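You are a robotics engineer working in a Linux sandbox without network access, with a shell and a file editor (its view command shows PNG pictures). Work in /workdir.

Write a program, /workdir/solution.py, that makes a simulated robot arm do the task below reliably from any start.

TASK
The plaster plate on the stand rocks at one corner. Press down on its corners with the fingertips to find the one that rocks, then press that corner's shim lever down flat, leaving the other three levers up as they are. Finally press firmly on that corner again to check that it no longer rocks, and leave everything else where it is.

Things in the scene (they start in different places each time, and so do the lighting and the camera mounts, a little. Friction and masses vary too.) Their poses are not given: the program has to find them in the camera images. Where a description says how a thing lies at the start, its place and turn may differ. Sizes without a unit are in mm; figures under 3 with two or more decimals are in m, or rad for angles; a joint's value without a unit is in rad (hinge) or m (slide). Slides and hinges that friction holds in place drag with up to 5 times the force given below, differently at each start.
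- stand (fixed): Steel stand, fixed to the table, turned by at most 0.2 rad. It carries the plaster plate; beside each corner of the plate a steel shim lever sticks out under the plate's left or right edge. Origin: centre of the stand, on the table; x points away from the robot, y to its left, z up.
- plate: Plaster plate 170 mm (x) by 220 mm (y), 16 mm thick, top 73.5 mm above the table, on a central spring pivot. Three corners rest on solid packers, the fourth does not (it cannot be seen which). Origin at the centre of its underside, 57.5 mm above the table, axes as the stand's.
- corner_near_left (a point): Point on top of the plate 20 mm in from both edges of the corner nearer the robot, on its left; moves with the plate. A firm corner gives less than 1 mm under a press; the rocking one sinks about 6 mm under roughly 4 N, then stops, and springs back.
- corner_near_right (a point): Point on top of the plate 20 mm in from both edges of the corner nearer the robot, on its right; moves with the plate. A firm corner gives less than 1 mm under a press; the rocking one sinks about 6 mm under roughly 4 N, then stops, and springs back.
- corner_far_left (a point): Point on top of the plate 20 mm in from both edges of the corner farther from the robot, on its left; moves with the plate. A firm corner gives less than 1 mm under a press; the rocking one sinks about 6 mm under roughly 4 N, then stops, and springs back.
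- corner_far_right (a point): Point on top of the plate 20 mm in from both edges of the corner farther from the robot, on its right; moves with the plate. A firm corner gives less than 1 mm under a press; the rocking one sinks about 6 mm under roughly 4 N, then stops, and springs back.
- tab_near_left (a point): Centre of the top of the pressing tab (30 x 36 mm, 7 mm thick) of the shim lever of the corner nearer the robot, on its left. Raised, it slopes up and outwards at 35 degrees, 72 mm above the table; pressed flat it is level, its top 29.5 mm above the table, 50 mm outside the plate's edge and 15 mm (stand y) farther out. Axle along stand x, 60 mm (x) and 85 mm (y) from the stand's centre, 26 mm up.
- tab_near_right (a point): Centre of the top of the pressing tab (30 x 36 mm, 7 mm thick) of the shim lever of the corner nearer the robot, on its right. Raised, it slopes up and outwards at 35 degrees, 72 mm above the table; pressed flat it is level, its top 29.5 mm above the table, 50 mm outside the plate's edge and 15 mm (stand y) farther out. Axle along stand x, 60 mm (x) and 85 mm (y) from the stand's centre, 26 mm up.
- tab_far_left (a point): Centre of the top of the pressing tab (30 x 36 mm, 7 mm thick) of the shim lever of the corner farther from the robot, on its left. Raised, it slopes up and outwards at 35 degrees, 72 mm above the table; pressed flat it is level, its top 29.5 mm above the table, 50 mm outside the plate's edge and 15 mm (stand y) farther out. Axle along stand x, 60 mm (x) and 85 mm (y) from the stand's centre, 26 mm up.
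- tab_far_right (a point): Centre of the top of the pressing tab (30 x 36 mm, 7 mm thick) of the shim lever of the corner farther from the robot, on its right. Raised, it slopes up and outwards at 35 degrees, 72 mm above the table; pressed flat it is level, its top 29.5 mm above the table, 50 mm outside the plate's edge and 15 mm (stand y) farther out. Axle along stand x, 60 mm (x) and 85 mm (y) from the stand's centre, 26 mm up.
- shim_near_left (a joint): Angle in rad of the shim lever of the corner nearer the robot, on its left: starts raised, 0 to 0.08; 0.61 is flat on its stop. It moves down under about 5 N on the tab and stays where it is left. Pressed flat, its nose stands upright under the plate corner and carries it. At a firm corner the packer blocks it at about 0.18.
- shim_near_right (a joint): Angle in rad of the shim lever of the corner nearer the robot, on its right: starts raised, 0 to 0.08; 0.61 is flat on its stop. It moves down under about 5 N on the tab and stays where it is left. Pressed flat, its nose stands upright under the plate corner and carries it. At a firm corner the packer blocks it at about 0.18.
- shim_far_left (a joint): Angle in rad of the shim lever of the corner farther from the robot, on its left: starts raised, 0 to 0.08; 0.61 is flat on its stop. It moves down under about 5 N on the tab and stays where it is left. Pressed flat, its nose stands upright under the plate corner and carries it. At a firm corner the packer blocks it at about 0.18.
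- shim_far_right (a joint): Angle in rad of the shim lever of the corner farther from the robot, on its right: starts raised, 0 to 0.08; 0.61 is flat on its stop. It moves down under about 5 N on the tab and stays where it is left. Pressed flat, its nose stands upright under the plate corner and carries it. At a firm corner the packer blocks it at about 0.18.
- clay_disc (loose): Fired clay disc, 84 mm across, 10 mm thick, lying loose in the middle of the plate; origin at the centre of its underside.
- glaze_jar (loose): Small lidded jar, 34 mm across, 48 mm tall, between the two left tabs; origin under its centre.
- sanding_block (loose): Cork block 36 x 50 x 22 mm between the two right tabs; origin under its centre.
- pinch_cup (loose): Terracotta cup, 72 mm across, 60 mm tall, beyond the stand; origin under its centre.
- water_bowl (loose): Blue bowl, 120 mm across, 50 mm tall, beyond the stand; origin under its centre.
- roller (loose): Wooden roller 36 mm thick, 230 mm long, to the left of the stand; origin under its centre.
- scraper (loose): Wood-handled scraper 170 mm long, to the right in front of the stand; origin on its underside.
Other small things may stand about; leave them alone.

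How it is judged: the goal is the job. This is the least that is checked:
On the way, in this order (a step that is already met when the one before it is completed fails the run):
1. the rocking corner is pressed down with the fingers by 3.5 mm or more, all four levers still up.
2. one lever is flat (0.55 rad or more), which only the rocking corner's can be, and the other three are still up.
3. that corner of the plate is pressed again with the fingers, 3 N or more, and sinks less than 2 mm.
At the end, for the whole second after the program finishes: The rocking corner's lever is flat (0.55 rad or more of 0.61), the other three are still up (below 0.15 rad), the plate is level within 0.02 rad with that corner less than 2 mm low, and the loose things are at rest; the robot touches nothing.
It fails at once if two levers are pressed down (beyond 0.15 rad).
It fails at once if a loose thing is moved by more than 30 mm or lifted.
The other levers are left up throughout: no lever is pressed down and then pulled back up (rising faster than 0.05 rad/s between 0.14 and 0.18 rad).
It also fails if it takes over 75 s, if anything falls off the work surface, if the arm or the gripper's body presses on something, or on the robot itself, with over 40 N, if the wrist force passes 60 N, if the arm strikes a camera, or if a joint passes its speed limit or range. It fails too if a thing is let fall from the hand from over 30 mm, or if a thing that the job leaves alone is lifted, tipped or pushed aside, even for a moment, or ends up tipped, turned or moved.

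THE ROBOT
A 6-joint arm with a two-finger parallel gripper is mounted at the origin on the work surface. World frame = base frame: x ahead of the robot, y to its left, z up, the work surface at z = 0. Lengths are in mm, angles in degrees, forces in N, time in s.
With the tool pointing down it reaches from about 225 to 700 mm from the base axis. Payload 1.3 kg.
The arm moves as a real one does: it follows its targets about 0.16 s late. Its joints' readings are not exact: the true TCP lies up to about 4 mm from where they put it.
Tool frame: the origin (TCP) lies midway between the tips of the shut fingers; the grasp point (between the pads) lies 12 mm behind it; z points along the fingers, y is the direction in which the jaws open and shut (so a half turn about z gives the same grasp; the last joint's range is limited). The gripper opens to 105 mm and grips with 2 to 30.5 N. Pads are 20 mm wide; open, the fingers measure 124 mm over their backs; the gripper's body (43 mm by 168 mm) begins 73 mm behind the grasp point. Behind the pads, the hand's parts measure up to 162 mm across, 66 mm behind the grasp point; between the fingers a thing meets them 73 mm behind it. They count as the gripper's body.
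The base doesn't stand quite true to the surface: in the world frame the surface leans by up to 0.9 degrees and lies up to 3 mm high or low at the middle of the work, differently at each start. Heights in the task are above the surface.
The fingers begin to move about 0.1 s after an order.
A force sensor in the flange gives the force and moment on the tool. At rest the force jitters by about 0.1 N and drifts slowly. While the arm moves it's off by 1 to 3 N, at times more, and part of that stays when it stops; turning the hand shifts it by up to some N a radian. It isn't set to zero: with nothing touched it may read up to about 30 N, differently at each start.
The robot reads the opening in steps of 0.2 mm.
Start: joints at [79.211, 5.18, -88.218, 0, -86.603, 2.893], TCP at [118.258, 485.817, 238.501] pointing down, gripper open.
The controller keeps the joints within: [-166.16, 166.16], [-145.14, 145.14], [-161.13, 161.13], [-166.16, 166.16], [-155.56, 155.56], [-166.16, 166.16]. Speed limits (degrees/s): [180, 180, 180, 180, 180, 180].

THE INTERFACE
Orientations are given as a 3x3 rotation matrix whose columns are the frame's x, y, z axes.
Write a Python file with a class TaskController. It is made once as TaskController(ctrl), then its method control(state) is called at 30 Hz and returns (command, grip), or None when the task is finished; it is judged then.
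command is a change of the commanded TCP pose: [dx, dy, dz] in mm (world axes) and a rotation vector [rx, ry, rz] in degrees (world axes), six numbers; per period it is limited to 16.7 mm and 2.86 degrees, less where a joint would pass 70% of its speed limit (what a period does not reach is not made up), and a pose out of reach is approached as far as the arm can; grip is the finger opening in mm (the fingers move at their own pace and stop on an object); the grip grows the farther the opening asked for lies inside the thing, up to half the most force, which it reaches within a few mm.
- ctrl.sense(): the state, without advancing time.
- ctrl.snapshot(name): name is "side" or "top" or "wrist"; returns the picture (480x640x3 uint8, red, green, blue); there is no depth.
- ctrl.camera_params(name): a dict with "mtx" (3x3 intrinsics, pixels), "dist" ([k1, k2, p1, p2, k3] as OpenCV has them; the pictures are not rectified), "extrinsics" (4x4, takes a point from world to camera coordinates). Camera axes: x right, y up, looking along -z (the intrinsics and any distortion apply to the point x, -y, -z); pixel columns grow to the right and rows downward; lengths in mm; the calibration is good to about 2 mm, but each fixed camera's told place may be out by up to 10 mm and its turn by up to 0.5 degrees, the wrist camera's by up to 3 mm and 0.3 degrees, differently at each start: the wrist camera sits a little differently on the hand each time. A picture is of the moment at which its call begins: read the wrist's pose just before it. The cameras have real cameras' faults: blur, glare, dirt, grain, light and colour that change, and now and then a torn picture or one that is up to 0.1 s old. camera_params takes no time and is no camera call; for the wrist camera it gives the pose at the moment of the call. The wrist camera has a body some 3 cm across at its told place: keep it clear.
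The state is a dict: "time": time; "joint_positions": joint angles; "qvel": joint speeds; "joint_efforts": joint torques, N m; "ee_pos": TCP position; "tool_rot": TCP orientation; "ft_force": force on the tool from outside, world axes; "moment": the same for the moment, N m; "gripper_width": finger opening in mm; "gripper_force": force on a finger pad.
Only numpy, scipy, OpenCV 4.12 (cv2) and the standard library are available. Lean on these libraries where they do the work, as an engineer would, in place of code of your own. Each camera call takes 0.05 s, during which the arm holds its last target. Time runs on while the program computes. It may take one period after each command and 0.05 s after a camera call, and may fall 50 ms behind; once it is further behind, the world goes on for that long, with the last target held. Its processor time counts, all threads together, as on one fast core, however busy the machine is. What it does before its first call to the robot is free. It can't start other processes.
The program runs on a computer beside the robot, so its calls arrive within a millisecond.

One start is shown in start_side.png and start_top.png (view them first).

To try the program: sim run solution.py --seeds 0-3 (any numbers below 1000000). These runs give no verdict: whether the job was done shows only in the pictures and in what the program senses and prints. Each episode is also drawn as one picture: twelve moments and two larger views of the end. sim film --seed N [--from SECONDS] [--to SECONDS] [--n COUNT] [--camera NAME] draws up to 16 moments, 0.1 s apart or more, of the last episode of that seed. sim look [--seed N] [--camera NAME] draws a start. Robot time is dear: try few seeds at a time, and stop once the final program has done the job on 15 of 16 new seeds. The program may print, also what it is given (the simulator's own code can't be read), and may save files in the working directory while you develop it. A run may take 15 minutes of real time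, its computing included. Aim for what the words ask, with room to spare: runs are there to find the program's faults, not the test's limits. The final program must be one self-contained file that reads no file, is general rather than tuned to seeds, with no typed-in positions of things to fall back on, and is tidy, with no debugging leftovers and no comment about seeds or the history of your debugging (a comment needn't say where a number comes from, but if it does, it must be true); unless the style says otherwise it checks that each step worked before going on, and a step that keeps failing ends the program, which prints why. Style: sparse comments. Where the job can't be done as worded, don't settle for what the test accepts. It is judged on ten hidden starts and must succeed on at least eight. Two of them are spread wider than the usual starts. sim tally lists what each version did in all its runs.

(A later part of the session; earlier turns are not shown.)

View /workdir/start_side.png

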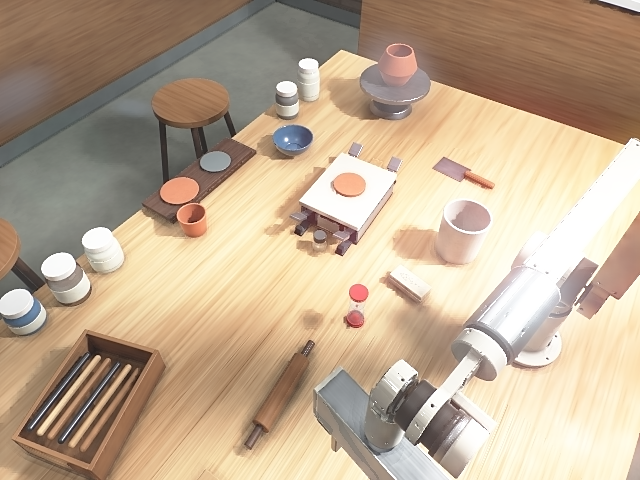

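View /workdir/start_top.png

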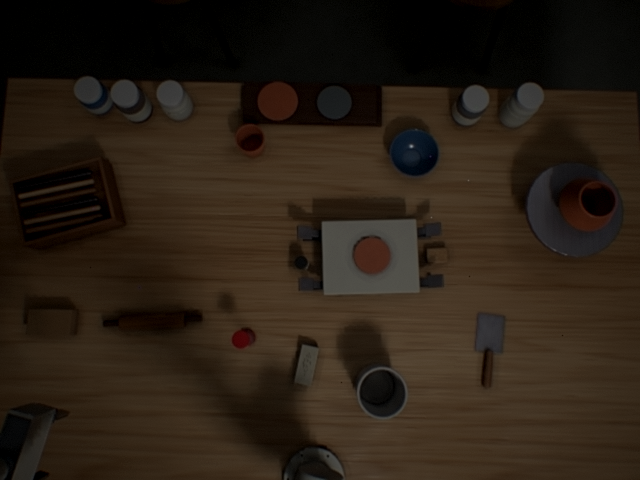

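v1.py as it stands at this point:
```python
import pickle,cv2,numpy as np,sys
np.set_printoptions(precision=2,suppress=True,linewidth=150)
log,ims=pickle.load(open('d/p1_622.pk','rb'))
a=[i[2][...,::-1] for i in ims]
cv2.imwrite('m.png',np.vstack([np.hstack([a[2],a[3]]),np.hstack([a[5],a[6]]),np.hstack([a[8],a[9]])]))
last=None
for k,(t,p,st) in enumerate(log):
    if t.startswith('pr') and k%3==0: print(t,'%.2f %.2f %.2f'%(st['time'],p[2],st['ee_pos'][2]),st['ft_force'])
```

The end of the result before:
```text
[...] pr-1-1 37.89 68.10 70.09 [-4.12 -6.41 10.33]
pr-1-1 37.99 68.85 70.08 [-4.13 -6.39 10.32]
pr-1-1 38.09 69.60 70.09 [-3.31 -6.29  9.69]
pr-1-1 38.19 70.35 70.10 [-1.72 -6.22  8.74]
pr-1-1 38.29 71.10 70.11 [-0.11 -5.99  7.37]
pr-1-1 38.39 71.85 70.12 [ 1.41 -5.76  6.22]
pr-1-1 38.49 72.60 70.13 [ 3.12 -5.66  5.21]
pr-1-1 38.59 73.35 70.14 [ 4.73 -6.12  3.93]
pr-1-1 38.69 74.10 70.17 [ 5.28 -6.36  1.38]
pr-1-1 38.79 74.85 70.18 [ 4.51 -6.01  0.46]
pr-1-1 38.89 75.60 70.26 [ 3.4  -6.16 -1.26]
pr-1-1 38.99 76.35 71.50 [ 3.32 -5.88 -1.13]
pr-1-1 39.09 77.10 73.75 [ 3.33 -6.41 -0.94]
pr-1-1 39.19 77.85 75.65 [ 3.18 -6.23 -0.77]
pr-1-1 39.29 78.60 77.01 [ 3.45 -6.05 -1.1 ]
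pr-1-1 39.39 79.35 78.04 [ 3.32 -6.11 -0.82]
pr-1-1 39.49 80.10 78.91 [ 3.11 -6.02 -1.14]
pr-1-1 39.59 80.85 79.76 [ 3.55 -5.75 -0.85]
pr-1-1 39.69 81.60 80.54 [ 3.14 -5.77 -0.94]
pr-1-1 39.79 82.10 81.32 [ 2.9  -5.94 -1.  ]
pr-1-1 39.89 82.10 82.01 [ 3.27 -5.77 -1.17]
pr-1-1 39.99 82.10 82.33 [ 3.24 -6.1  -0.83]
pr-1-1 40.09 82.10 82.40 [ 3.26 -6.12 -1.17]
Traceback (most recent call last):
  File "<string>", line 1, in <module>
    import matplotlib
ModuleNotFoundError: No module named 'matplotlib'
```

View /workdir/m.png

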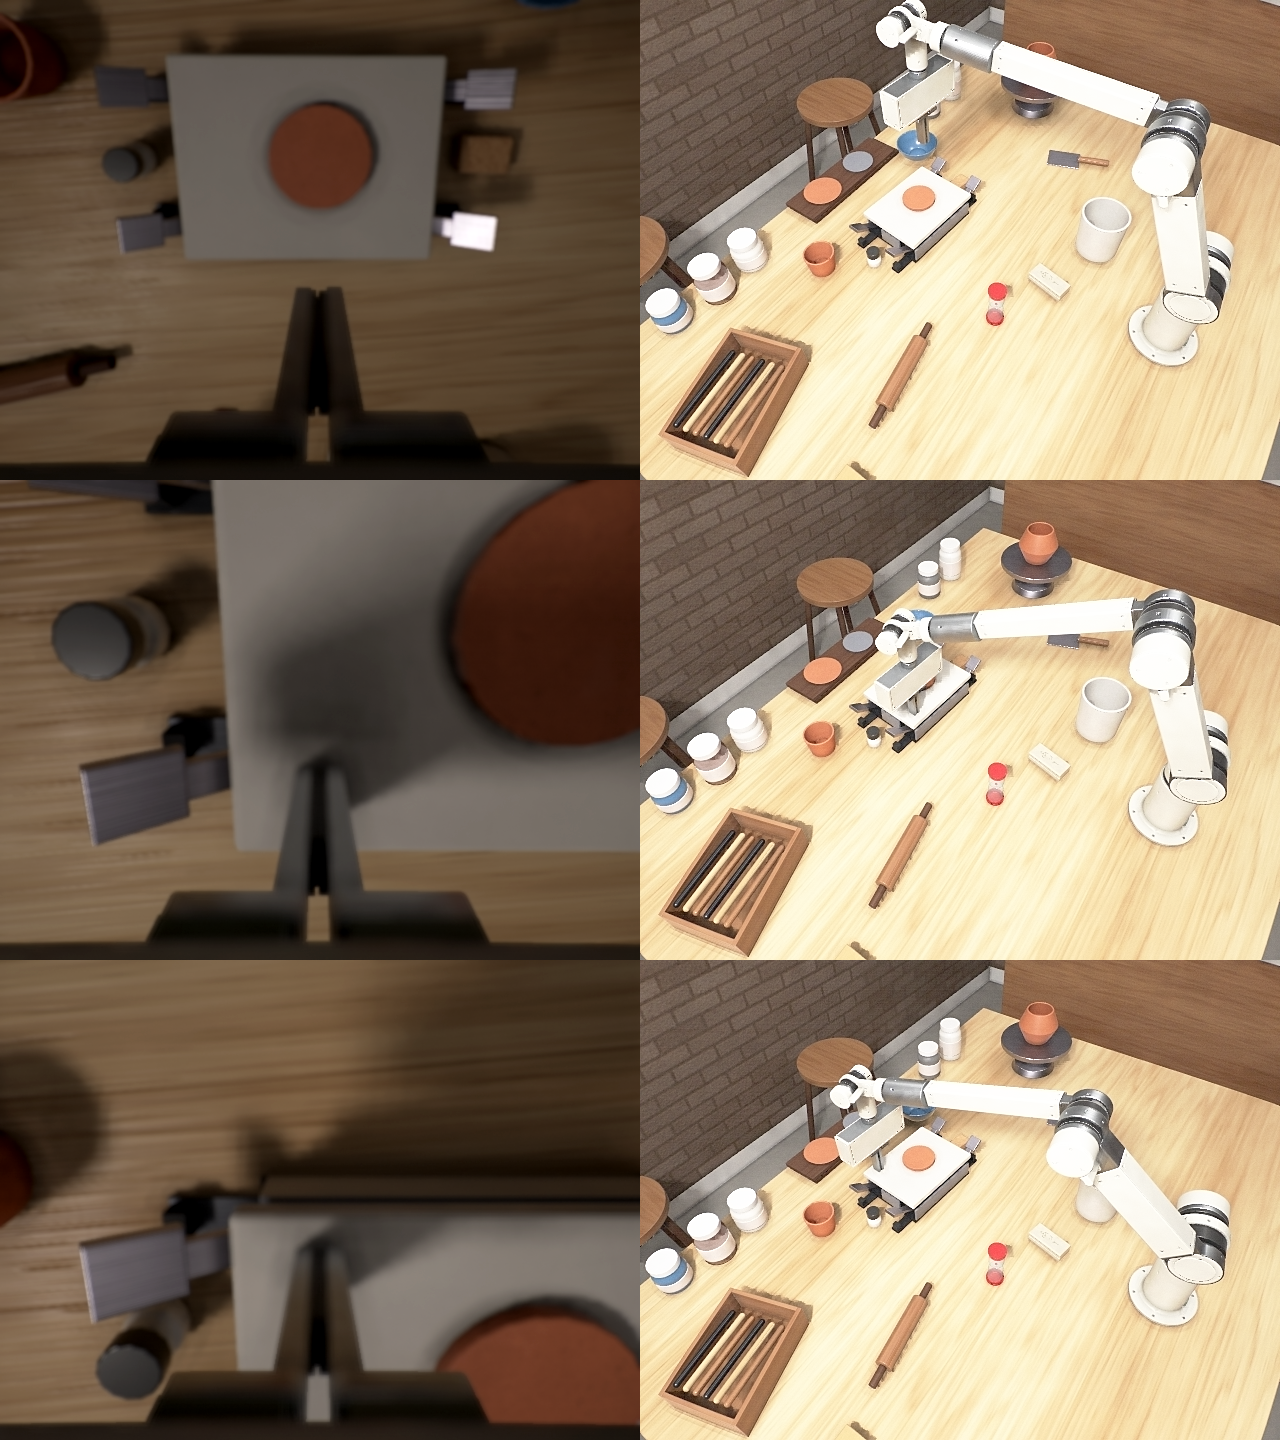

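```bash
cd /workdir; cat > solution.py <<'E'
"""Find the rocking corner of the plaster plate by touch, shim it, and check it."""
from collections import namedtuple

import cv2
import numpy as np
from scipy.ndimage import gaussian_filter1d, median_filter
from scipy.optimize import least_squares
from scipy.spatial.transform import Rotation

DT = 1 / 30
TIME_LIMIT = 72.0

# Geometry in the stand's frame, mm.
PLATE_HALF = np.array([85.0, 110.0])
PLATE_TOP = 73.5
CORNER = PLATE_HALF - 20
DISC_RADIUS = 42.0
AXLE = np.array([60.0, 85.0, 26.0])
TAB_ABOVE_AXLE = 3.5
TAB_SLOPE = 0.61
FLAT_TAB_TOP = AXLE[2] + TAB_ABOVE_AXLE
CORNERS = {"near left": (-1, 1), "far left": (1, 1),
           "far right": (1, -1), "near right": (-1, -1)}

TIP_HALF_WIDTH = 8.0
LEVER_ARM = 79.0
HOVER = 32.0
LOOK_FROM = (-38.0, 0.0, 280.0)

# Forces, N.
TOUCH_FORCE = 1.0
PRESS_FORCE = 8.0
SEAT_FORCE = 7.0
MAX_LEVER_FORCE = 40.0

Press = namedtuple("Press", "stop give force")


class StepFailed(Exception):
    pass


def to_world(pose, points):
    """Map stand points to the world; pose is (x, y, z, yaw)."""
    points = np.asarray(points, float)
    return points @ Rotation.from_euler("z", pose[3]).as_matrix().T + pose[:3]


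def tool_down(yaw):
    c, s = np.cos(yaw), np.sin(yaw)
    return np.array([[c, s, 0], [s, -c, 0], [0, 0, -1]])


def project(points, cam):
    ext = np.asarray(cam["extrinsics"])
    local = (points.reshape(-1, 3) @ ext[:3, :3].T + ext[:3, 3]) * [1, -1, -1]
    pixels, _ = cv2.projectPoints(local, np.zeros(3), np.zeros(3),
                                  np.asarray(cam["mtx"]), np.asarray(cam["dist"]))
    return pixels.reshape(*points.shape[:-1], 2)


def sample(image, pixels):
    return cv2.remap(image, pixels.astype(np.float32), None, cv2.INTER_LINEAR,
                     borderMode=cv2.BORDER_REPLICATE)


def match_plate(image, cam, centre, span, cell):
    """Search the plane of the plate's top for a pale rectangle around a red disc."""
    xs, ys = (np.arange(c - s, c + s, cell) for c, s in zip(centre, span))
    grid = np.stack(np.meshgrid(xs, ys, [PLATE_TOP], indexing="ij"), -1)[:, :, 0]
    smooth = cv2.GaussianBlur(image.astype(np.float32), (0, 0), 1.2) + 8
    redness = sample(np.log(smooth[..., 0] / smooth[..., 2]), project(grid, cam))
    redness = np.minimum(redness, np.percentile(redness, 90)).astype(np.float32)

    nx, ny = ((PLATE_HALF + 35) / cell).astype(int)
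    u, v = np.mgrid[-nx:nx + 1, -ny:ny + 1] * cell
    off_disc = np.clip((np.hypot(u, v) - DISC_RADIUS + 15) / 30, 0, 1)
    best_score, best_pose = -1.0, None
    for yaw in np.linspace(-0.36, 0.36, 19):
        c, s = np.cos(yaw), np.sin(yaw)
        inside = (abs(c * u + s * v) < PLATE_HALF[0]) & (abs(c * v - s * u) < PLATE_HALF[1])
        template = (1 - inside * off_disc).astype(np.float32)
        scores = cv2.matchTemplate(redness, template, cv2.TM_CCOEFF_NORMED)
        _, score, _, (col, row) = cv2.minMaxLoc(scores)
        if score > best_score:
            best_score, best_pose = score, np.array([xs[row + nx], ys[col + ny], 0, yaw])
    return best_score, best_pose


def plate_outline(count=24):
    """Points along the four top edges of the plate, and their outward normals."""
    normals = np.repeat([[1, 0], [-1, 0], [0, 1], [0, -1]], count, axis=0)
    along = np.tile(np.linspace(-0.88, 0.88, count), 4)[:, None]
    xy = (normals + along * normals[:, ::-1]) * PLATE_HALF
    return np.c_[xy, np.full(len(xy), PLATE_TOP)], np.c_[normals, np.zeros(len(xy))]


def fit_edges(image, cam, pose):
    """Refine the pose on the plate's outline; None if the outline does not fit."""
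    blue = cv2.GaussianBlur(image[..., 2].astype(np.float32), (0, 0), 1.2)
    points, normals = plate_outline()
    rows = np.arange(len(points))
    for reach in (12, 6, 4):
        offsets = np.arange(-reach, reach + 0.1, 0.25)
        pixels = project(to_world(pose, points[:, None] + offsets[:, None] * normals[:, None]), cam)
        slope = gaussian_filter1d(sample(blue, pixels), 3, axis=1, order=1)
        edges = pixels[rows, slope.argmin(axis=1)]
        across = pixels[:, -1] - pixels[:, 0]
        across /= np.linalg.norm(across, axis=1, keepdims=True)

        def misfit(p):
            return ((project(to_world(p, points), cam) - edges) * across).sum(axis=1)

        pose = least_squares(misfit, pose, loss="soft_l1", f_scale=0.7,
                             x_scale=[1, 1, 1, 0.01]).x
    support = (abs(misfit(pose)) < 1.5).reshape(4, -1).mean(axis=1)
    return pose if support.min() > 0.5 and abs(pose[2]) < 18 else None


def fit_plane(points):
    """Height over (x, y) of the plane through the points."""
    points = np.array(points)
    coef = np.linalg.lstsq(np.c_[points[:, :2], np.ones(len(points))], points[:, 2], rcond=None)[0]
    return lambda p: coef @ [p[0], p[1], 1]


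class TaskController:
    def __init__(self, ctrl):
        self.ctrl = ctrl
        self.state = ctrl.sense()
        self.target = np.array(self.state["ee_pos"], float)
        self.rotation = np.array(self.state["tool_rot"], float)
        self.pose = None
        self.steps = self.run()

    def control(self, state):
        self.state = state
        if state["time"] > TIME_LIMIT:
            print("Stopped: out of time.")
            return None
        command = next(self.steps, None)
        if command is None:
            return None
        self.target = self.target + command[:3]
        self.rotation = Rotation.from_rotvec(command[3:], degrees=True).as_matrix() @ self.rotation
        return command, 0.0

    @property
    def tip(self):
        return np.array(self.state["ee_pos"], float)

    @property
    def force(self):
        return np.array(self.state["ft_force"], float)

    # Motion

    def step_to(self, point):
        return np.r_[point - self.target, 0, 0, 0]

    def hold(self, seconds):
        """Keep still and return the median force."""
        forces = []
        for _ in range(round(seconds / DT)):
            yield np.zeros(6)
            forces.append(self.force)
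        return np.median(forces, axis=0)

    def move(self, point, rotation=None, speed=220.0):
        change = self.step_to(point)
        if rotation is not None:
            change[3:] = Rotation.from_matrix(rotation @ self.rotation.T).as_rotvec(degrees=True)
        seconds = 1.5 * max(np.linalg.norm(change[:3]) / speed, np.linalg.norm(change[3:]) / 50, 0.3)
        u = np.linspace(0, 1, int(seconds / DT) + 1)
        for share in np.diff(u * u * (3 - 2 * u)):
            yield share * change

    def settle(self):
        """Wait for the tip to reach its target and return the resting force."""
        for _ in range(round(2 / DT)):
            yield np.zeros(6)
            if np.linalg.norm(self.tip - self.target) < 2:
                return (yield from self.hold(0.3))
        raise StepFailed(f"the arm cannot reach {self.target.round()}")

    def rise(self):
        height = max(self.target[2], self.pose[2] + PLATE_TOP + HOVER)
        yield from self.move(np.r_[self.target[:2], height], speed=80)

    def approach(self, point):
        """Come down on a point from the hover height; return the resting force."""
        yield from self.move(np.r_[point[:2], self.pose[2] + PLATE_TOP + HOVER], tool_down(self.pose[3]))
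        yield from self.move(point, speed=60)
        return (yield from self.settle())

    # Looking

    def picture(self, name):
        cam = self.ctrl.camera_params(name)
        return self.ctrl.snapshot(name), cam

    def look_closely(self, guess):
        """Return the pose that two wrist pictures agree on, or None."""
        for _ in range(2):
            yield from self.move(to_world(guess, LOOK_FROM), tool_down(guess[3]))
            yield from self.settle()
            fits = []
            for _ in range(4):
                yield from self.hold(0.15)
                image, cam = self.picture("wrist")
                score, rough = match_plate(image, cam, guess[:2], PLATE_HALF + 95, 3.0)
                if score < 0.4:
                    continue
                guess = rough
                fit = fit_edges(image, cam, rough)
                if fit is None:
                    continue
                for other in fits:
                    if np.all(abs(fit - other) < [1.5, 1.5, 3, 0.015]):
                        return (fit + other) / 2
                fits.append(fit)
        return None

    def find_stand(self):
        guesses = [match_plate(*self.picture(name), (520, 0), (400, 560), 5.0)
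                   for name in ("top", "top", "side")]
        guesses.sort(key=lambda guess: -guess[0])
        for _, guess in guesses:
            pose = yield from self.look_closely(guess)
            if pose is not None:
                return pose
        raise StepFailed("the plate was not found in the pictures")

    # Pressing

    def press_corner(self, name):
        """Press a corner to its stop and measure how far it gives after first touch."""
        surface = to_world(self.pose, np.r_[CORNER * CORNERS[name], PLATE_TOP])
        rest = yield from self.approach(surface + [0, 0, 12])
        heights, loads = [], []
        while len(loads) < 2 or min(loads[-2:]) < PRESS_FORCE:
            if self.target[2] < surface[2] - 25:
                raise StepFailed(f"felt no plate at the {name} corner")
            yield self.step_to(self.target - [0, 0, 7 * DT])
            heights.append(self.tip[2])
            loads.append(self.force[2] - rest[2])
        yield from self.hold(0.2)
        held = yield from self.hold(0.3)
        stop = self.tip
        yield from self.rise()

        heights, loads = np.array(heights), median_filter(loads, 3)
        in_air = loads[heights > stop[2] + 7][-15:]
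        bias = np.median(in_air) if len(in_air) else 0.0
        unloaded = heights[loads - bias < TOUCH_FORCE]
        if len(unloaded) == 0:
            raise StepFailed(f"met something above the {name} corner")
        press = Press(stop, unloaded[-1] - stop[2], held[2] - rest[2] - bias)
        print(f"{name}: gives {press.give:.1f} mm, stops at z {stop[2]:.1f} under {press.force:.1f} N")
        return press

    def find_rocking_corner(self):
        """Return the corner that is both soft and low, and the plane of the other three."""
        for _ in range(2):
            presses = {}
            for name in CORNERS:
                presses[name] = yield from self.press_corner(name)
            *firm, softest = sorted(presses, key=lambda name: presses[name].give)
            plane = fit_plane([presses[name].stop for name in firm])
            stop, give, _ = presses[softest]
            if plane(stop) - stop[2] > 3 and give > presses[firm[-1]].give + 1:
                return softest, plane
        raise StepFailed("no single corner clearly rocks; all levers were left up")

    def press_lever(self, name, plane):
        """Follow the tab's arc down to its stop; return whether it ended flat."""
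        side_x, side_y = CORNERS[name]

        def tip_at(slope):
            # The outer edge of the fingertips stays on one spot of the sloping tab.
            c, s = np.cos(max(slope, 0)), np.sin(max(slope, 0))
            y = AXLE[1] + LEVER_ARM * c - TAB_ABOVE_AXLE * s - TIP_HALF_WIDTH
            z = AXLE[2] + LEVER_ARM * (s + min(slope, 0)) + TAB_ABOVE_AXLE * c
            point = to_world(self.pose, [side_x * AXLE[0], side_y * y, 0])
            return np.r_[point[:2], plane(point) - PLATE_TOP + z]

        flat = tip_at(0)[2]
        slope = TAB_SLOPE + 0.14
        rest = yield from self.approach(tip_at(slope))
        heights, loads = [], []
        seated = False
        while not seated and slope > -0.3:
            slope -= (15 if self.tip[2] > flat + 8 else 7) * DT / LEVER_ARM
            yield self.step_to(tip_at(slope))
            heights.append(self.tip[2] - flat)
            loads.append(self.force[2] - rest[2])
            if heights[-1] < -5 or np.linalg.norm(self.force - rest) > MAX_LEVER_FORCE:
                break
            last_half_mm = np.array(loads)[np.array(heights) < heights[-1] + 0.5]
            seated = heights[-1] < 2.5 and loads[-1] > last_half_mm[0] + SEAT_FORCE
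        print(f"{name} lever: stops {heights[-1]:.1f} mm from flat under {loads[-1]:.1f} N")
        yield from self.rise()
        return abs(heights[-1]) < 3 and loads[-1] > SEAT_FORCE

    # The job

    def shim_plate(self):
        self.pose = yield from self.find_stand()
        print(f"Stand at {self.pose[:3].round(1)}, turned {self.pose[3]:.3f} rad")
        name, plane = yield from self.find_rocking_corner()
        for _ in range(2):
            if not (yield from self.press_lever(name, plane)):
                problem = f"the {name} lever did not go flat"
                continue
            check = yield from self.press_corner(name)
            if check.give < 1.5 and plane(check.stop) - check.stop[2] < 2:
                print(f"Done: the {name} corner is shimmed and firm.")
                return
            problem = f"the {name} corner still rocks"
        raise StepFailed(problem)

    def run(self):
        try:
            yield from self.shim_plate()
        except StepFailed as failure:
            print(f"Stopped: {failure}.")
        if self.pose is not None:
            yield from self.rise()
        yield from self.hold(0.5)
E
cat > devtail.py <<'E'

import pickle
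_Base=TaskController
class TaskController(_Base):
    def __init__(s,c):
        s.log=[]; s.ims=[]; s.tag=''; super().__init__(c)
    def picture(s,n):
        r=super().picture(n); s.ims.append((n,)+r); return r
    def press_corner(s,n):
        s.tag='c '+n+str(len(s.log)); r=yield from super().press_corner(n); s.ims.append(('x',None,None)); return r
    def press_lever(s,n,p):
        s.tag='lever'; s.pl=p; r=yield from super().press_lever(n,p); return r
    def rise(s):
        s.picture('wrist'); yield from super().rise()
    def control(s,st):
        r=super().control(st); s.log.append((s.tag,s.target.copy(),st))
        if r is None:
            f='d/r_%d_%d.pk'%tuple(s.pose[:2] if s.pose is not None else (0,np.random.randint(999))); print(f)
            pickle.dump((s.log,s.ims,s.pose),open(f,'wb'))
        return r
E
cat > t1.py <<'E'
import pickle,time,numpy as np
from solution import *
log,ims=pickle.load(open('d/p1_622.pk','rb'))
D=pickle.load(open('d/p0.pk','rb'))
for im,cam in [ims[0][2:4],ims[1][2:4],D['top'],D['side']]:
    t=time.time();print(match_plate(im,cam,(520,0),(400,560),5.),time.time()-t)
t=time.time();s,r=match_plate(*ims[2][2:4],(622,27),PLATE_HALF+95,3.);print(s,r,fit_edges(*ims[2][2:4],r),time.time()-t)
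E
python3 t1.py
```

```text
(0.8075187802314758, array([ 6.2e+02,  3.0e+01,  0.0e+00, -1.2e-01])) 1.1704537868499756
(0.6321901082992554, array([ 6.2e+02,  4.0e+01,  0.0e+00, -1.2e-01])) 0.401871919631958
(0.8202311992645264, array([ 5.e+02, -4.e+01,  0.e+00,  2.e-01])) 0.03210568428039551
(0.6997123956680298, array([ 5.e+02, -5.e+01,  0.e+00,  2.e-01])) 0.03029346466064453
0.7303547263145447 [ 6.22e+02  3.50e+01  0.00e+00 -8.00e-02] [ 6.21443249e+02  3.56234917e+01 -6.99313554e+00 -8.31406372e-02] 0.11288142204284668
```

```bash
cd /workdir; cat solution.py devtail.py > dev.py; sim run dev.py --seeds 0-3
```

```text
seed 0: ran (46.12 s, 0.48 s of it while the program computed)
  peaks (forces smoothed over 0.04 s; joint_speed as a share of its limit): {'wrist_N': 21.29, 'joint_speed': 0.29}
  printed:
    Stand at [ 605.  -100.9   -1.7], turned -0.187 rad
    near left: gives 0.1 mm, stops at z 74.3 under 11.3 N
    far left: gives 3.5 mm, stops at z 69.3 under 10.6 N
    far right: gives 0.3 mm, stops at z 72.7 under 11.0 N
    near right: gives 0.2 mm, stops at z 72.8 under 11.7 N
    far left lever: stops -0.2 mm from flat under 15.7 N
    far left: gives 0.3 mm, stops at z 73.4 under 10.5 N
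    Done: the far left corner is shimmed and firm.
    d/r_604_-100.pk
seed 1: ran (41.25 s, 0.58 s of it while the program computed)
  peaks (forces smoothed over 0.04 s; joint_speed as a share of its limit): {'wrist_N': 20.76, 'joint_speed': 0.22}
  printed:
    Stand at [501.7 -50.5  -4.4], turned 0.185 rad
    near left: gives 4.0 mm, stops at z 67.3 under 12.6 N
    far left: gives 0.2 mm, stops at z 71.5 under 11.6 N
    far right: gives 0.2 mm, stops at z 71.3 under 11.2 N
    near right: gives 0.2 mm, stops at z 72.7 under 12.0 N
    near left lever: stops -0.0 mm from flat under 15.6 N
    near left: gives 0.5 mm, stops at z 72.0 under 12.7 N
    Done: the near left corner is shimmed and firm.
    d/r_501_-50.pk
seed 2: ran (42.08 s, 1.15 s of it while the program computed)
  peaks (forces smoothed over 0.04 s; joint_speed as a share of its limit): {'wrist_N': 17.52, 'joint_speed': 0.26}
  printed:
    Stand at [569.1 -25.3  -7.1], turned -0.160 rad
    near left: gives 0.2 mm, stops at z 71.7 under 11.6 N
    far left: gives 0.1 mm, stops at z 71.9 under 10.7 N
    far right: gives 0.1 mm, stops at z 70.0 under 10.9 N
    near right: gives 4.3 mm, stops at z 64.4 under 12.9 N
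    near right lever: stops 0.0 mm from flat under 13.1 N
    near right: gives 0.4 mm, stops at z 68.9 under 12.3 N
    Done: the near right corner is shimmed and firm.
    d/r_569_-25.pk
seed 3: ran (45.1 s, 2.0 s of it while the program computed)
  peaks (forces smoothed over 0.04 s; joint_speed as a share of its limit): {'wrist_N': 20.3, 'joint_speed': 0.27}
  printed:
    Stand at [592.2 -17.6  -5.5], turned 0.038 rad
    near left: gives 0.2 mm, stops at z 69.2 under 12.4 N
    far left: gives 4.4 mm, stops at z 66.0 under 10.8 N
    far right: gives 0.2 mm, stops at z 70.6 under 10.5 N
    near right: gives 0.1 mm, stops at z 68.6 under 12.1 N
    far left lever: stops 0.0 mm from flat under 15.6 N
    far left: gives 0.3 mm, stops at z 70.5 under 11.2 N
    Done: the far left corner is shimmed and firm.
    d/r_592_-17.pk
seed 0 drawn, picture: /workdir/pics/film_6_0.png
seed 1 drawn, picture: /workdir/pics/film_6_1.png
seed 2 drawn, picture: /workdir/pics/film_6_2.png
seed 3 drawn, picture: /workdir/pics/film_6_3.png
4 run
```

View /workdir/pics/film_6_0.png

```bash
cd /workdir; cat > v2.py <<'E'
import pickle,cv2,numpy as np,sys,glob
from solution import *
np.set_printoptions(precision=1,suppress=True,linewidth=150)
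rows=[]
for f in sys.argv[1:]:
    log,ims,pose=pickle.load(open(f,'rb'))
    ims=[i for i in ims if i[0]=='wrist']
    im,cam=ims[0][1:]; o=im.copy()
    for p in project(to_world(pose,plate_outline()[0]),cam): cv2.circle(o,tuple(int(round(x)) for x in p),1,(0,255,0),-1)
    rows.append(np.hstack([cv2.resize(x,(480,360)) for x in (o,ims[-4][1],ims[-3][1],ims[-2][1])])[...,::-1])
cv2.imwrite('m.png',np.vstack(rows))
E
python3 v2.py d/r_*.pk
python3 - <<'E'
import pickle,numpy as np
from solution import *
np.set_printoptions(precision=1,suppress=True,linewidth=150)
log,ims,pose=pickle.load(open('d/r_604_-100.pk','rb'))
R=Rotation.from_euler('z',pose[3]).as_matrix()
for t,p,st in [l for l in log if l[0]=='lever'][40::4]: print('%.1f'%st['time'],(p-pose[:3])@R,(st['ee_pos']-pose[:3])@R,st['ft_force']@R,st['gripper_width'],st['joint_efforts'])
E
```

View /workdir/m.png

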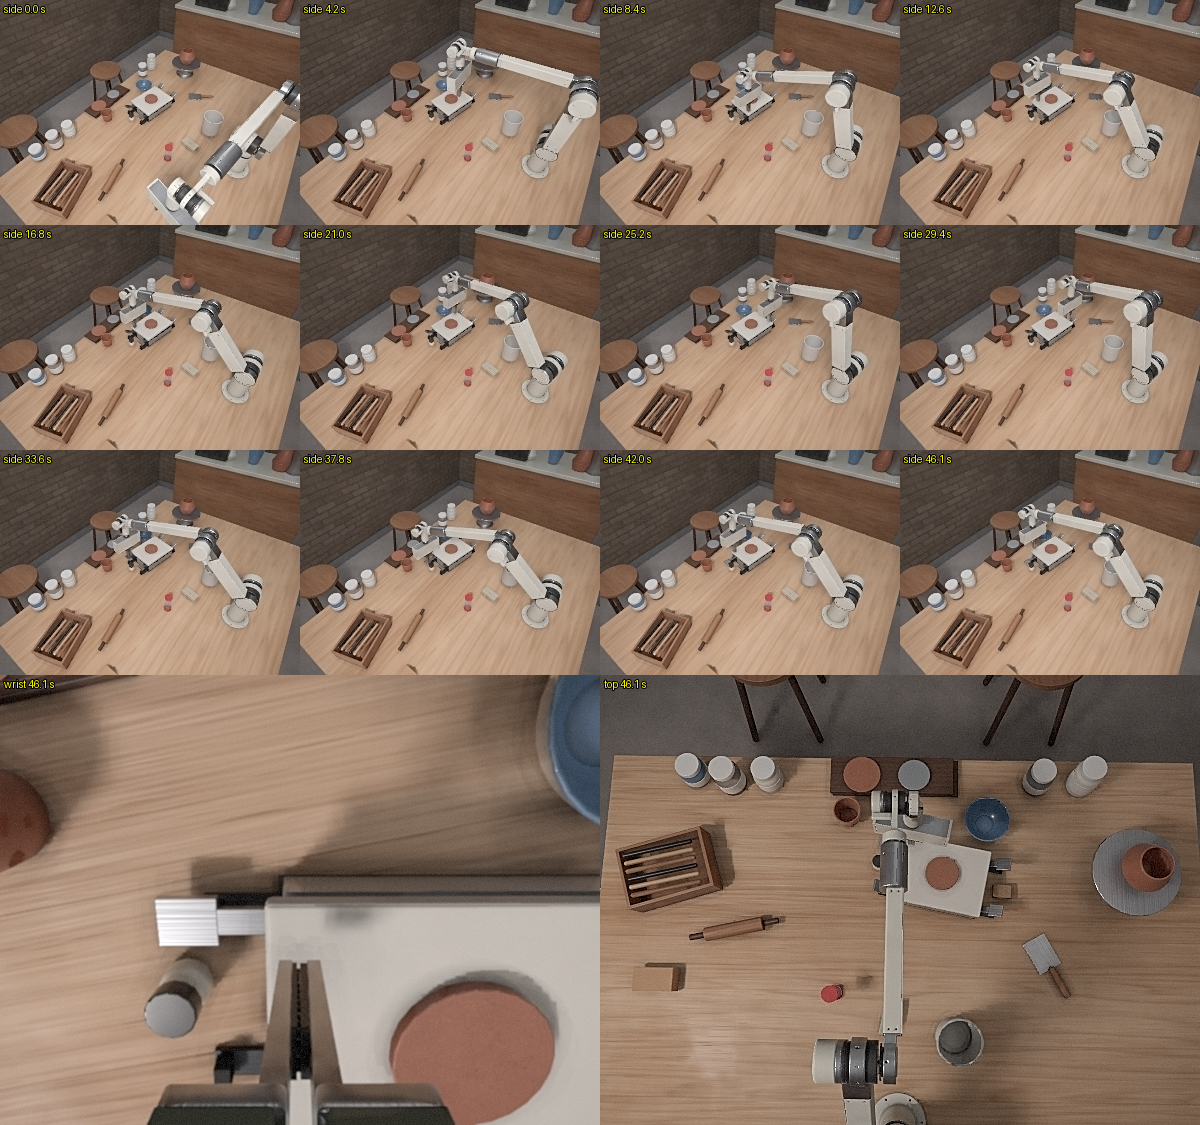

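```text
30.5 [ 45.6 106.8 105.5] [ 30.6  80.6 107.4] [ 6.4 -1.  -6.2] 0.48900000000000005 [ 1.4 -9.1 10.3 -0.7 -0.5  0.1]
30.7 [ 53.8 121.4 105.5] [ 41.9 101.  107.3] [ 5.7 -0.6 -6.5] 0.48900000000000005 [  1.3 -10.   10.   -0.8  -0.5   0.1]
30.8 [ 58.8 130.3 105.5] [ 50.8 117.3 107.1] [ 5.9  0.3 -7. ] 0.48900000000000005 [  1.1 -11.1   9.8  -0.8  -0.5   0.1]
30.9 [ 60.  132.4 105.2] [ 56.8 128.2 106.9] [ 6.1 -0.3 -6.5] 0.48900000000000005 [  0.8 -12.4   9.4  -0.8  -0.5   0.2]
31.1 [ 60.  132.4 100.2] [ 59.3 132.4 106.3] [ 6.2 -0.3 -6.8] 0.48900000000000005 [  1.2 -11.8   9.4  -0.8  -0.5   0.1]
31.2 [ 60.  132.4  92.3] [ 60.  132.9 103.7] [ 6.3 -0.  -6.6] 0.48900000000000005 [  1.5 -11.3   7.1  -0.7   0.5   0.2]
31.3 [ 60.  132.4  86.2] [ 61.6 133.3  98.8] [ 6.3 -0.1 -6. ] 0.48900000000000005 [  1.5 -11.    5.7  -0.8   0.5   0.1]
31.5 [ 60.  132.4  85.2] [ 60.6 133.1  90.9] [ 5.4  0.2 -6.4] 0.48900000000000005 [  1.6 -12.1   6.6  -0.8   0.5   0.2]
31.6 [ 60.  132.4  85.2] [ 60.2 132.9  87.4] [ 6.2 -0.4 -6.8] 0.48900000000000005 [  1.6 -11.9   6.4  -0.8   0.5   0.1]
31.7 [ 60.  132.4  85.2] [ 60.2 133.   87. ] [ 6.4  0.1 -6.4] 0.48900000000000005 [  1.8 -11.7   6.1  -0.8   0.5   0.1]
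31.9 [ 60.  132.4  85.2] [ 60.2 133.1  86.8] [ 6.3 -0.  -6.7] 0.48900000000000005 [  1.5 -11.6   6.1  -0.8   0.5   0.1]
32.0 [ 60.  133.1  84.5] [ 60.1 133.1  86.7] [ 6.4 -0.  -6.7] 0.48900000000000005 [  1.6 -11.5   6.1  -0.8   0.5   0.2]
32.1 [ 60.  134.5  83.1] [ 60.1 133.6  86.2] [ 6.2 -0.1 -6.6] 0.48900000000000005 [  1.6 -11.4   6.1  -0.7   0.5   0.2]
32.3 [ 60.  135.9  81.6] [ 60.1 134.8  84.9] [ 6.3 -0.3 -6.9] 0.48900000000000005 [  1.5 -11.5   6.   -0.7   0.5   0.2]
32.4 [ 60.  137.2  80.1] [ 60.1 136.1  83.4] [ 6.2  0.2 -6.7] 0.48900000000000005 [  1.6 -11.5   5.9  -0.7   0.5   0.1]
32.5 [ 60.  138.5  78.6] [ 60.1 137.4  82. ] [ 6.4 -0.1 -7. ] 0.48900000000000005 [  1.5 -11.5   6.   -0.7   0.5   0.2]
32.7 [ 60.  139.7  77. ] [ 59.9 138.7  80.3] [ 6.5 -0.6 -7. ] 0.48900000000000005 [  1.5 -11.6   6.2  -0.6   0.5   0.1]
32.8 [ 60.  140.9  75.4] [ 60.  139.9  78.8] [ 6.2 -0.4 -6.7] 0.48900000000000005 [  1.5 -11.5   6.1  -0.7   0.5   0.1]
32.9 [ 60.  142.1  73.8] [ 60.  141.1  77.2] [ 6.1 -0.7 -6.7] 0.48900000000000005 [  1.5 -11.6   6.1  -0.6   0.4   0.2]
33.1 [ 60.  143.2  72.1] [ 60.  142.3  75.6] [ 6.2 -0.1 -6.5] 0.48900000000000005 [  1.6 -11.6   6.1  -0.6   0.5   0.2]
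33.2 [ 60.  144.3  70.5] [ 60.1 143.2  74.3] [ 5.7 -1.3 -4.2] 0.48900000000000005 [  2.2 -10.5   5.9  -0.4   0.8   0.2]
33.3 [ 60.  145.3  68.8] [ 60.2 143.3  74.2] [ 2.6 -3.5  0.1] 0.48900000000000005 [ 3.3 -7.8  5.6  0.1  1.8  0.2]
33.5 [ 60.  146.3  67. ] [ 60.3 143.7  73.5] [ 0.9 -4.1  1.2] 0.48900000000000005 [ 3.5 -7.2  5.3  0.2  2.3  0.2]
33.6 [ 60.  147.2  65.3] [ 60.3 144.7  72. ] [ 0.9 -4.3  0.5] 0.48900000000000005 [ 3.4 -7.5  5.   0.1  2.4  0.2]
33.7 [ 60.  148.1  63.5] [ 60.3 145.8  70.2] [ 0.4 -3.8  0.7] 0.48900000000000005 [ 3.2 -7.5  5.1  0.2  2.4  0.2]
33.9 [ 60.  149.   61.7] [ 60.3 146.8  68.4] [ 0.6 -4.   1.2] 0.48900000000000005 [ 3.2 -7.5  5.1  0.1  2.4  0.2]
34.0 [ 60.  149.8  59.9] [ 60.3 147.8  66.7] [ 0.7 -4.2  1.4] 0.48900000000000005 [ 3.  -7.5  5.1  0.1  2.4  0.2]
34.1 [ 60.  150.5  58. ] [ 60.3 148.7  64.9] [ 0.3 -4.   1. ] 0.48900000000000005 [ 2.9 -7.5  5.1  0.1  2.4  0.2]
34.3 [ 60.  151.2  56.1] [ 60.3 149.5  63.1] [ 0.5 -3.8  1.1] 0.48900000000000005 [ 2.9 -7.4  5.1  0.1  2.4  0.2]
34.4 [ 60.  151.9  54.3] [ 60.3 150.4  61.2] [ 0.6 -3.6  0.8] 0.48900000000000005 [ 2.8 -7.5  5.1  0.1  2.4  0.2]
34.5 [ 60.  152.5  52.4] [ 60.3 151.2  59.4] [-0.1 -3.3  1.4] 0.48900000000000005 [ 2.7 -7.4  5.1  0.1  2.4  0.2]
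34.7 [ 60.  153.1  50.4] [ 60.3 151.9  57.5] [ 0.4 -2.8  1.8] 0.48900000000000005 [ 2.5 -7.4  5.   0.1  2.4  0.2]
34.8 [ 60.  153.6  48.5] [ 60.3 152.6  55.6] [ 0.1 -2.7  1.2] 0.48900000000000005 [ 2.4 -7.4  5.   0.1  2.4  0.2]
34.9 [ 60.  154.1  46.6] [ 60.3 153.2  53.7] [ 0.2 -2.6  1. ] 0.48900000000000005 [ 2.3 -7.4  5.1  0.1  2.4  0.2]
35.1 [ 60.  154.5  44.6] [ 60.3 153.8  51.8] [ 0.3 -2.7  0.9] 0.48900000000000005 [ 2.2 -7.4  5.   0.1  2.4  0.2]
35.2 [ 60.  154.9  42.7] [ 60.3 154.3  49.8] [-0.2 -2.4  1.4] 0.48900000000000005 [ 2.1 -7.4  5.   0.1  2.4  0.2]
35.3 [ 60.  155.2  40.7] [ 60.2 154.8  47.9] [-0.1 -2.5  1.6] 0.48900000000000005 [ 2.  -7.4  5.   0.1  2.4  0.2]
35.5 [ 60.  155.5  38.7] [ 60.2 155.3  45.9] [-0.4 -2.9  1.6] 0.48900000000000005 [ 1.9 -7.4  5.   0.1  2.5  0.2]
35.6 [ 60.  155.7  36.7] [ 60.2 155.7  44. ] [-0.2 -2.3  1.5] 0.48900000000000005 [ 1.7 -7.3  5.   0.1  2.4  0.2]
35.7 [ 60.  155.9  34.7] [ 60.2 156.   42. ] [-0.2 -1.8  1.8] 0.48900000000000005 [ 1.6 -7.4  5.   0.1  2.4  0.2]
35.9 [ 60. 156.  33.] [ 60.2 156.4  40. ] [-0.4 -1.6  1.7] 0.48900000000000005 [ 1.5 -7.4  4.9  0.1  2.4  0.2]
36.0 [ 60.  156.   32.1] [ 60.2 156.6  38.2] [-0.1 -1.7  2.1] 0.48900000000000005 [ 1.4 -7.5  5.   0.1  2.4  0.2]
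36.1 [ 60.  156.   31.1] [ 60.2 156.7  37. ] [-0.3 -1.6  1.9] 0.48900000000000005 [ 1.3 -7.4  4.9  0.1  2.4  0.2]
36.3 [ 60.  156.   30.2] [ 60.2 156.8  36. ] [-0.3 -1.4  1.8] 0.48900000000000005 [ 1.2 -7.4  4.9  0.1  2.4  0.2]
36.4 [ 60.  156.   29.3] [ 60.1 156.9  35.1] [-0.2 -1.   1.4] 0.48900000000000005 [ 1.2 -7.4  4.9  0.1  2.4  0.2]
36.5 [ 60.  156.   28.3] [ 60.1 157.   34.2] [ 0.3 -1.   1.6] 0.48900000000000005 [ 1.2 -7.4  4.9  0.   2.4  0.2]
36.7 [ 60.  156.   27.4] [ 60.1 157.   33.3] [-0.4 -1.2  1.6] 0.48900000000000005 [ 1.1 -7.4  4.9 -0.   2.4  0.2]
36.8 [ 60.  156.   26.5] [ 60.1 157.1  32.5] [-0.8 -1.2  3. ] 0.48900000000000005 [ 1.1 -7.1  4.7  0.   2.5  0.2]
36.9 [ 60.  156.   25.5] [ 60.2 157.1  32.4] [-2.2 -1.3  4. ] 0.48900000000000005 [ 1.2 -5.6  4.5 -0.   3.   0.2]
37.1 [ 60.  156.   24.6] [ 60.2 157.1  32.4] [-3.4 -2.   6.3] 0.48900000000000005 [ 1.2 -4.5  4.3 -0.   3.4  0.2]
37.2 [ 60.  156.   23.7] [ 60.3 157.1  32.3] [-4.8 -2.6  8. ] 0.48900000000000005 [ 1.1 -3.4  4.1 -0.   3.8  0.2]
37.4 [ 60.  156.   25.4] [ 60.3 157.1  32.2] [-6.3 -2.9 10.3] 0.48900000000000005 [ 1.1 -3.2  3.8 -0.   4.3  0.2]
37.5 [ 60.  156.   30.2] [ 60.3 157.1  32.3] [-6.3 -2.8 10.3] 0.48900000000000005 [ 1.1 -6.2  4.7 -0.   3.3  0.2]
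37.6 [ 60.  156.   37.5] [ 60.1 157.1  32.3] [ 0.1 -1.1  6.4] 0.48900000000000005 [  1.2 -12.5   6.7  -0.1   1.3   0.2]
37.8 [ 60.  156.   46.5] [ 59.4 156.8  32.5] [ 7.8  0.2 -5.2] 0.48900000000000005 [  1.1 -21.4   8.6   0.   -0.9   0.2]
37.9 [ 60.  156.   56.6] [ 56.5 156.1  36.7] [ 6.1 -0.5 -7. ] 0.48900000000000005 [  0.7 -23.8  10.8   0.   -0.5   0.1]
38.0 [ 60.  156.   67.2] [ 58.4 156.7  50.3] [ 5.9 -0.3 -7.7] 0.48900000000000005 [  0.3 -22.    9.9   0.1  -0.5   0. ]
38.2 [ 60.  156.   77.7] [ 59.5 157.1  63.5] [ 6.  -0.3 -6. ] 0.48900000000000005 [ -0.1 -21.7   9.9   0.1  -0.5   0.1]
38.3 [ 60.  156.   87.4] [ 59.8 157.2  74.9] [ 6.5  0.6 -6.5] 0.48900000000000005 [ -0.4 -21.7  10.    0.1  -0.5   0.1]
38.5 [ 60.  156.   95.6] [ 59.9 157.2  85.1] [ 6.5  0.1 -7.2] 0.48900000000000005 [ -0.9 -21.7  10.    0.1  -0.4   0. ]
38.6 [ 60.  156.  101.7] [ 60.  157.3  93.9] [ 5.8  0.1 -7.4] 0.48900000000000005 [ -1.2 -21.5  10.    0.1  -0.5   0.1]
38.7 [ 60. 156. 105.] [ 60.  157.3 100.7] [ 6.5  0.1 -7.3] 0.48900000000000005 [ -1.6 -21.4   9.9   0.   -0.5   0. ]
```

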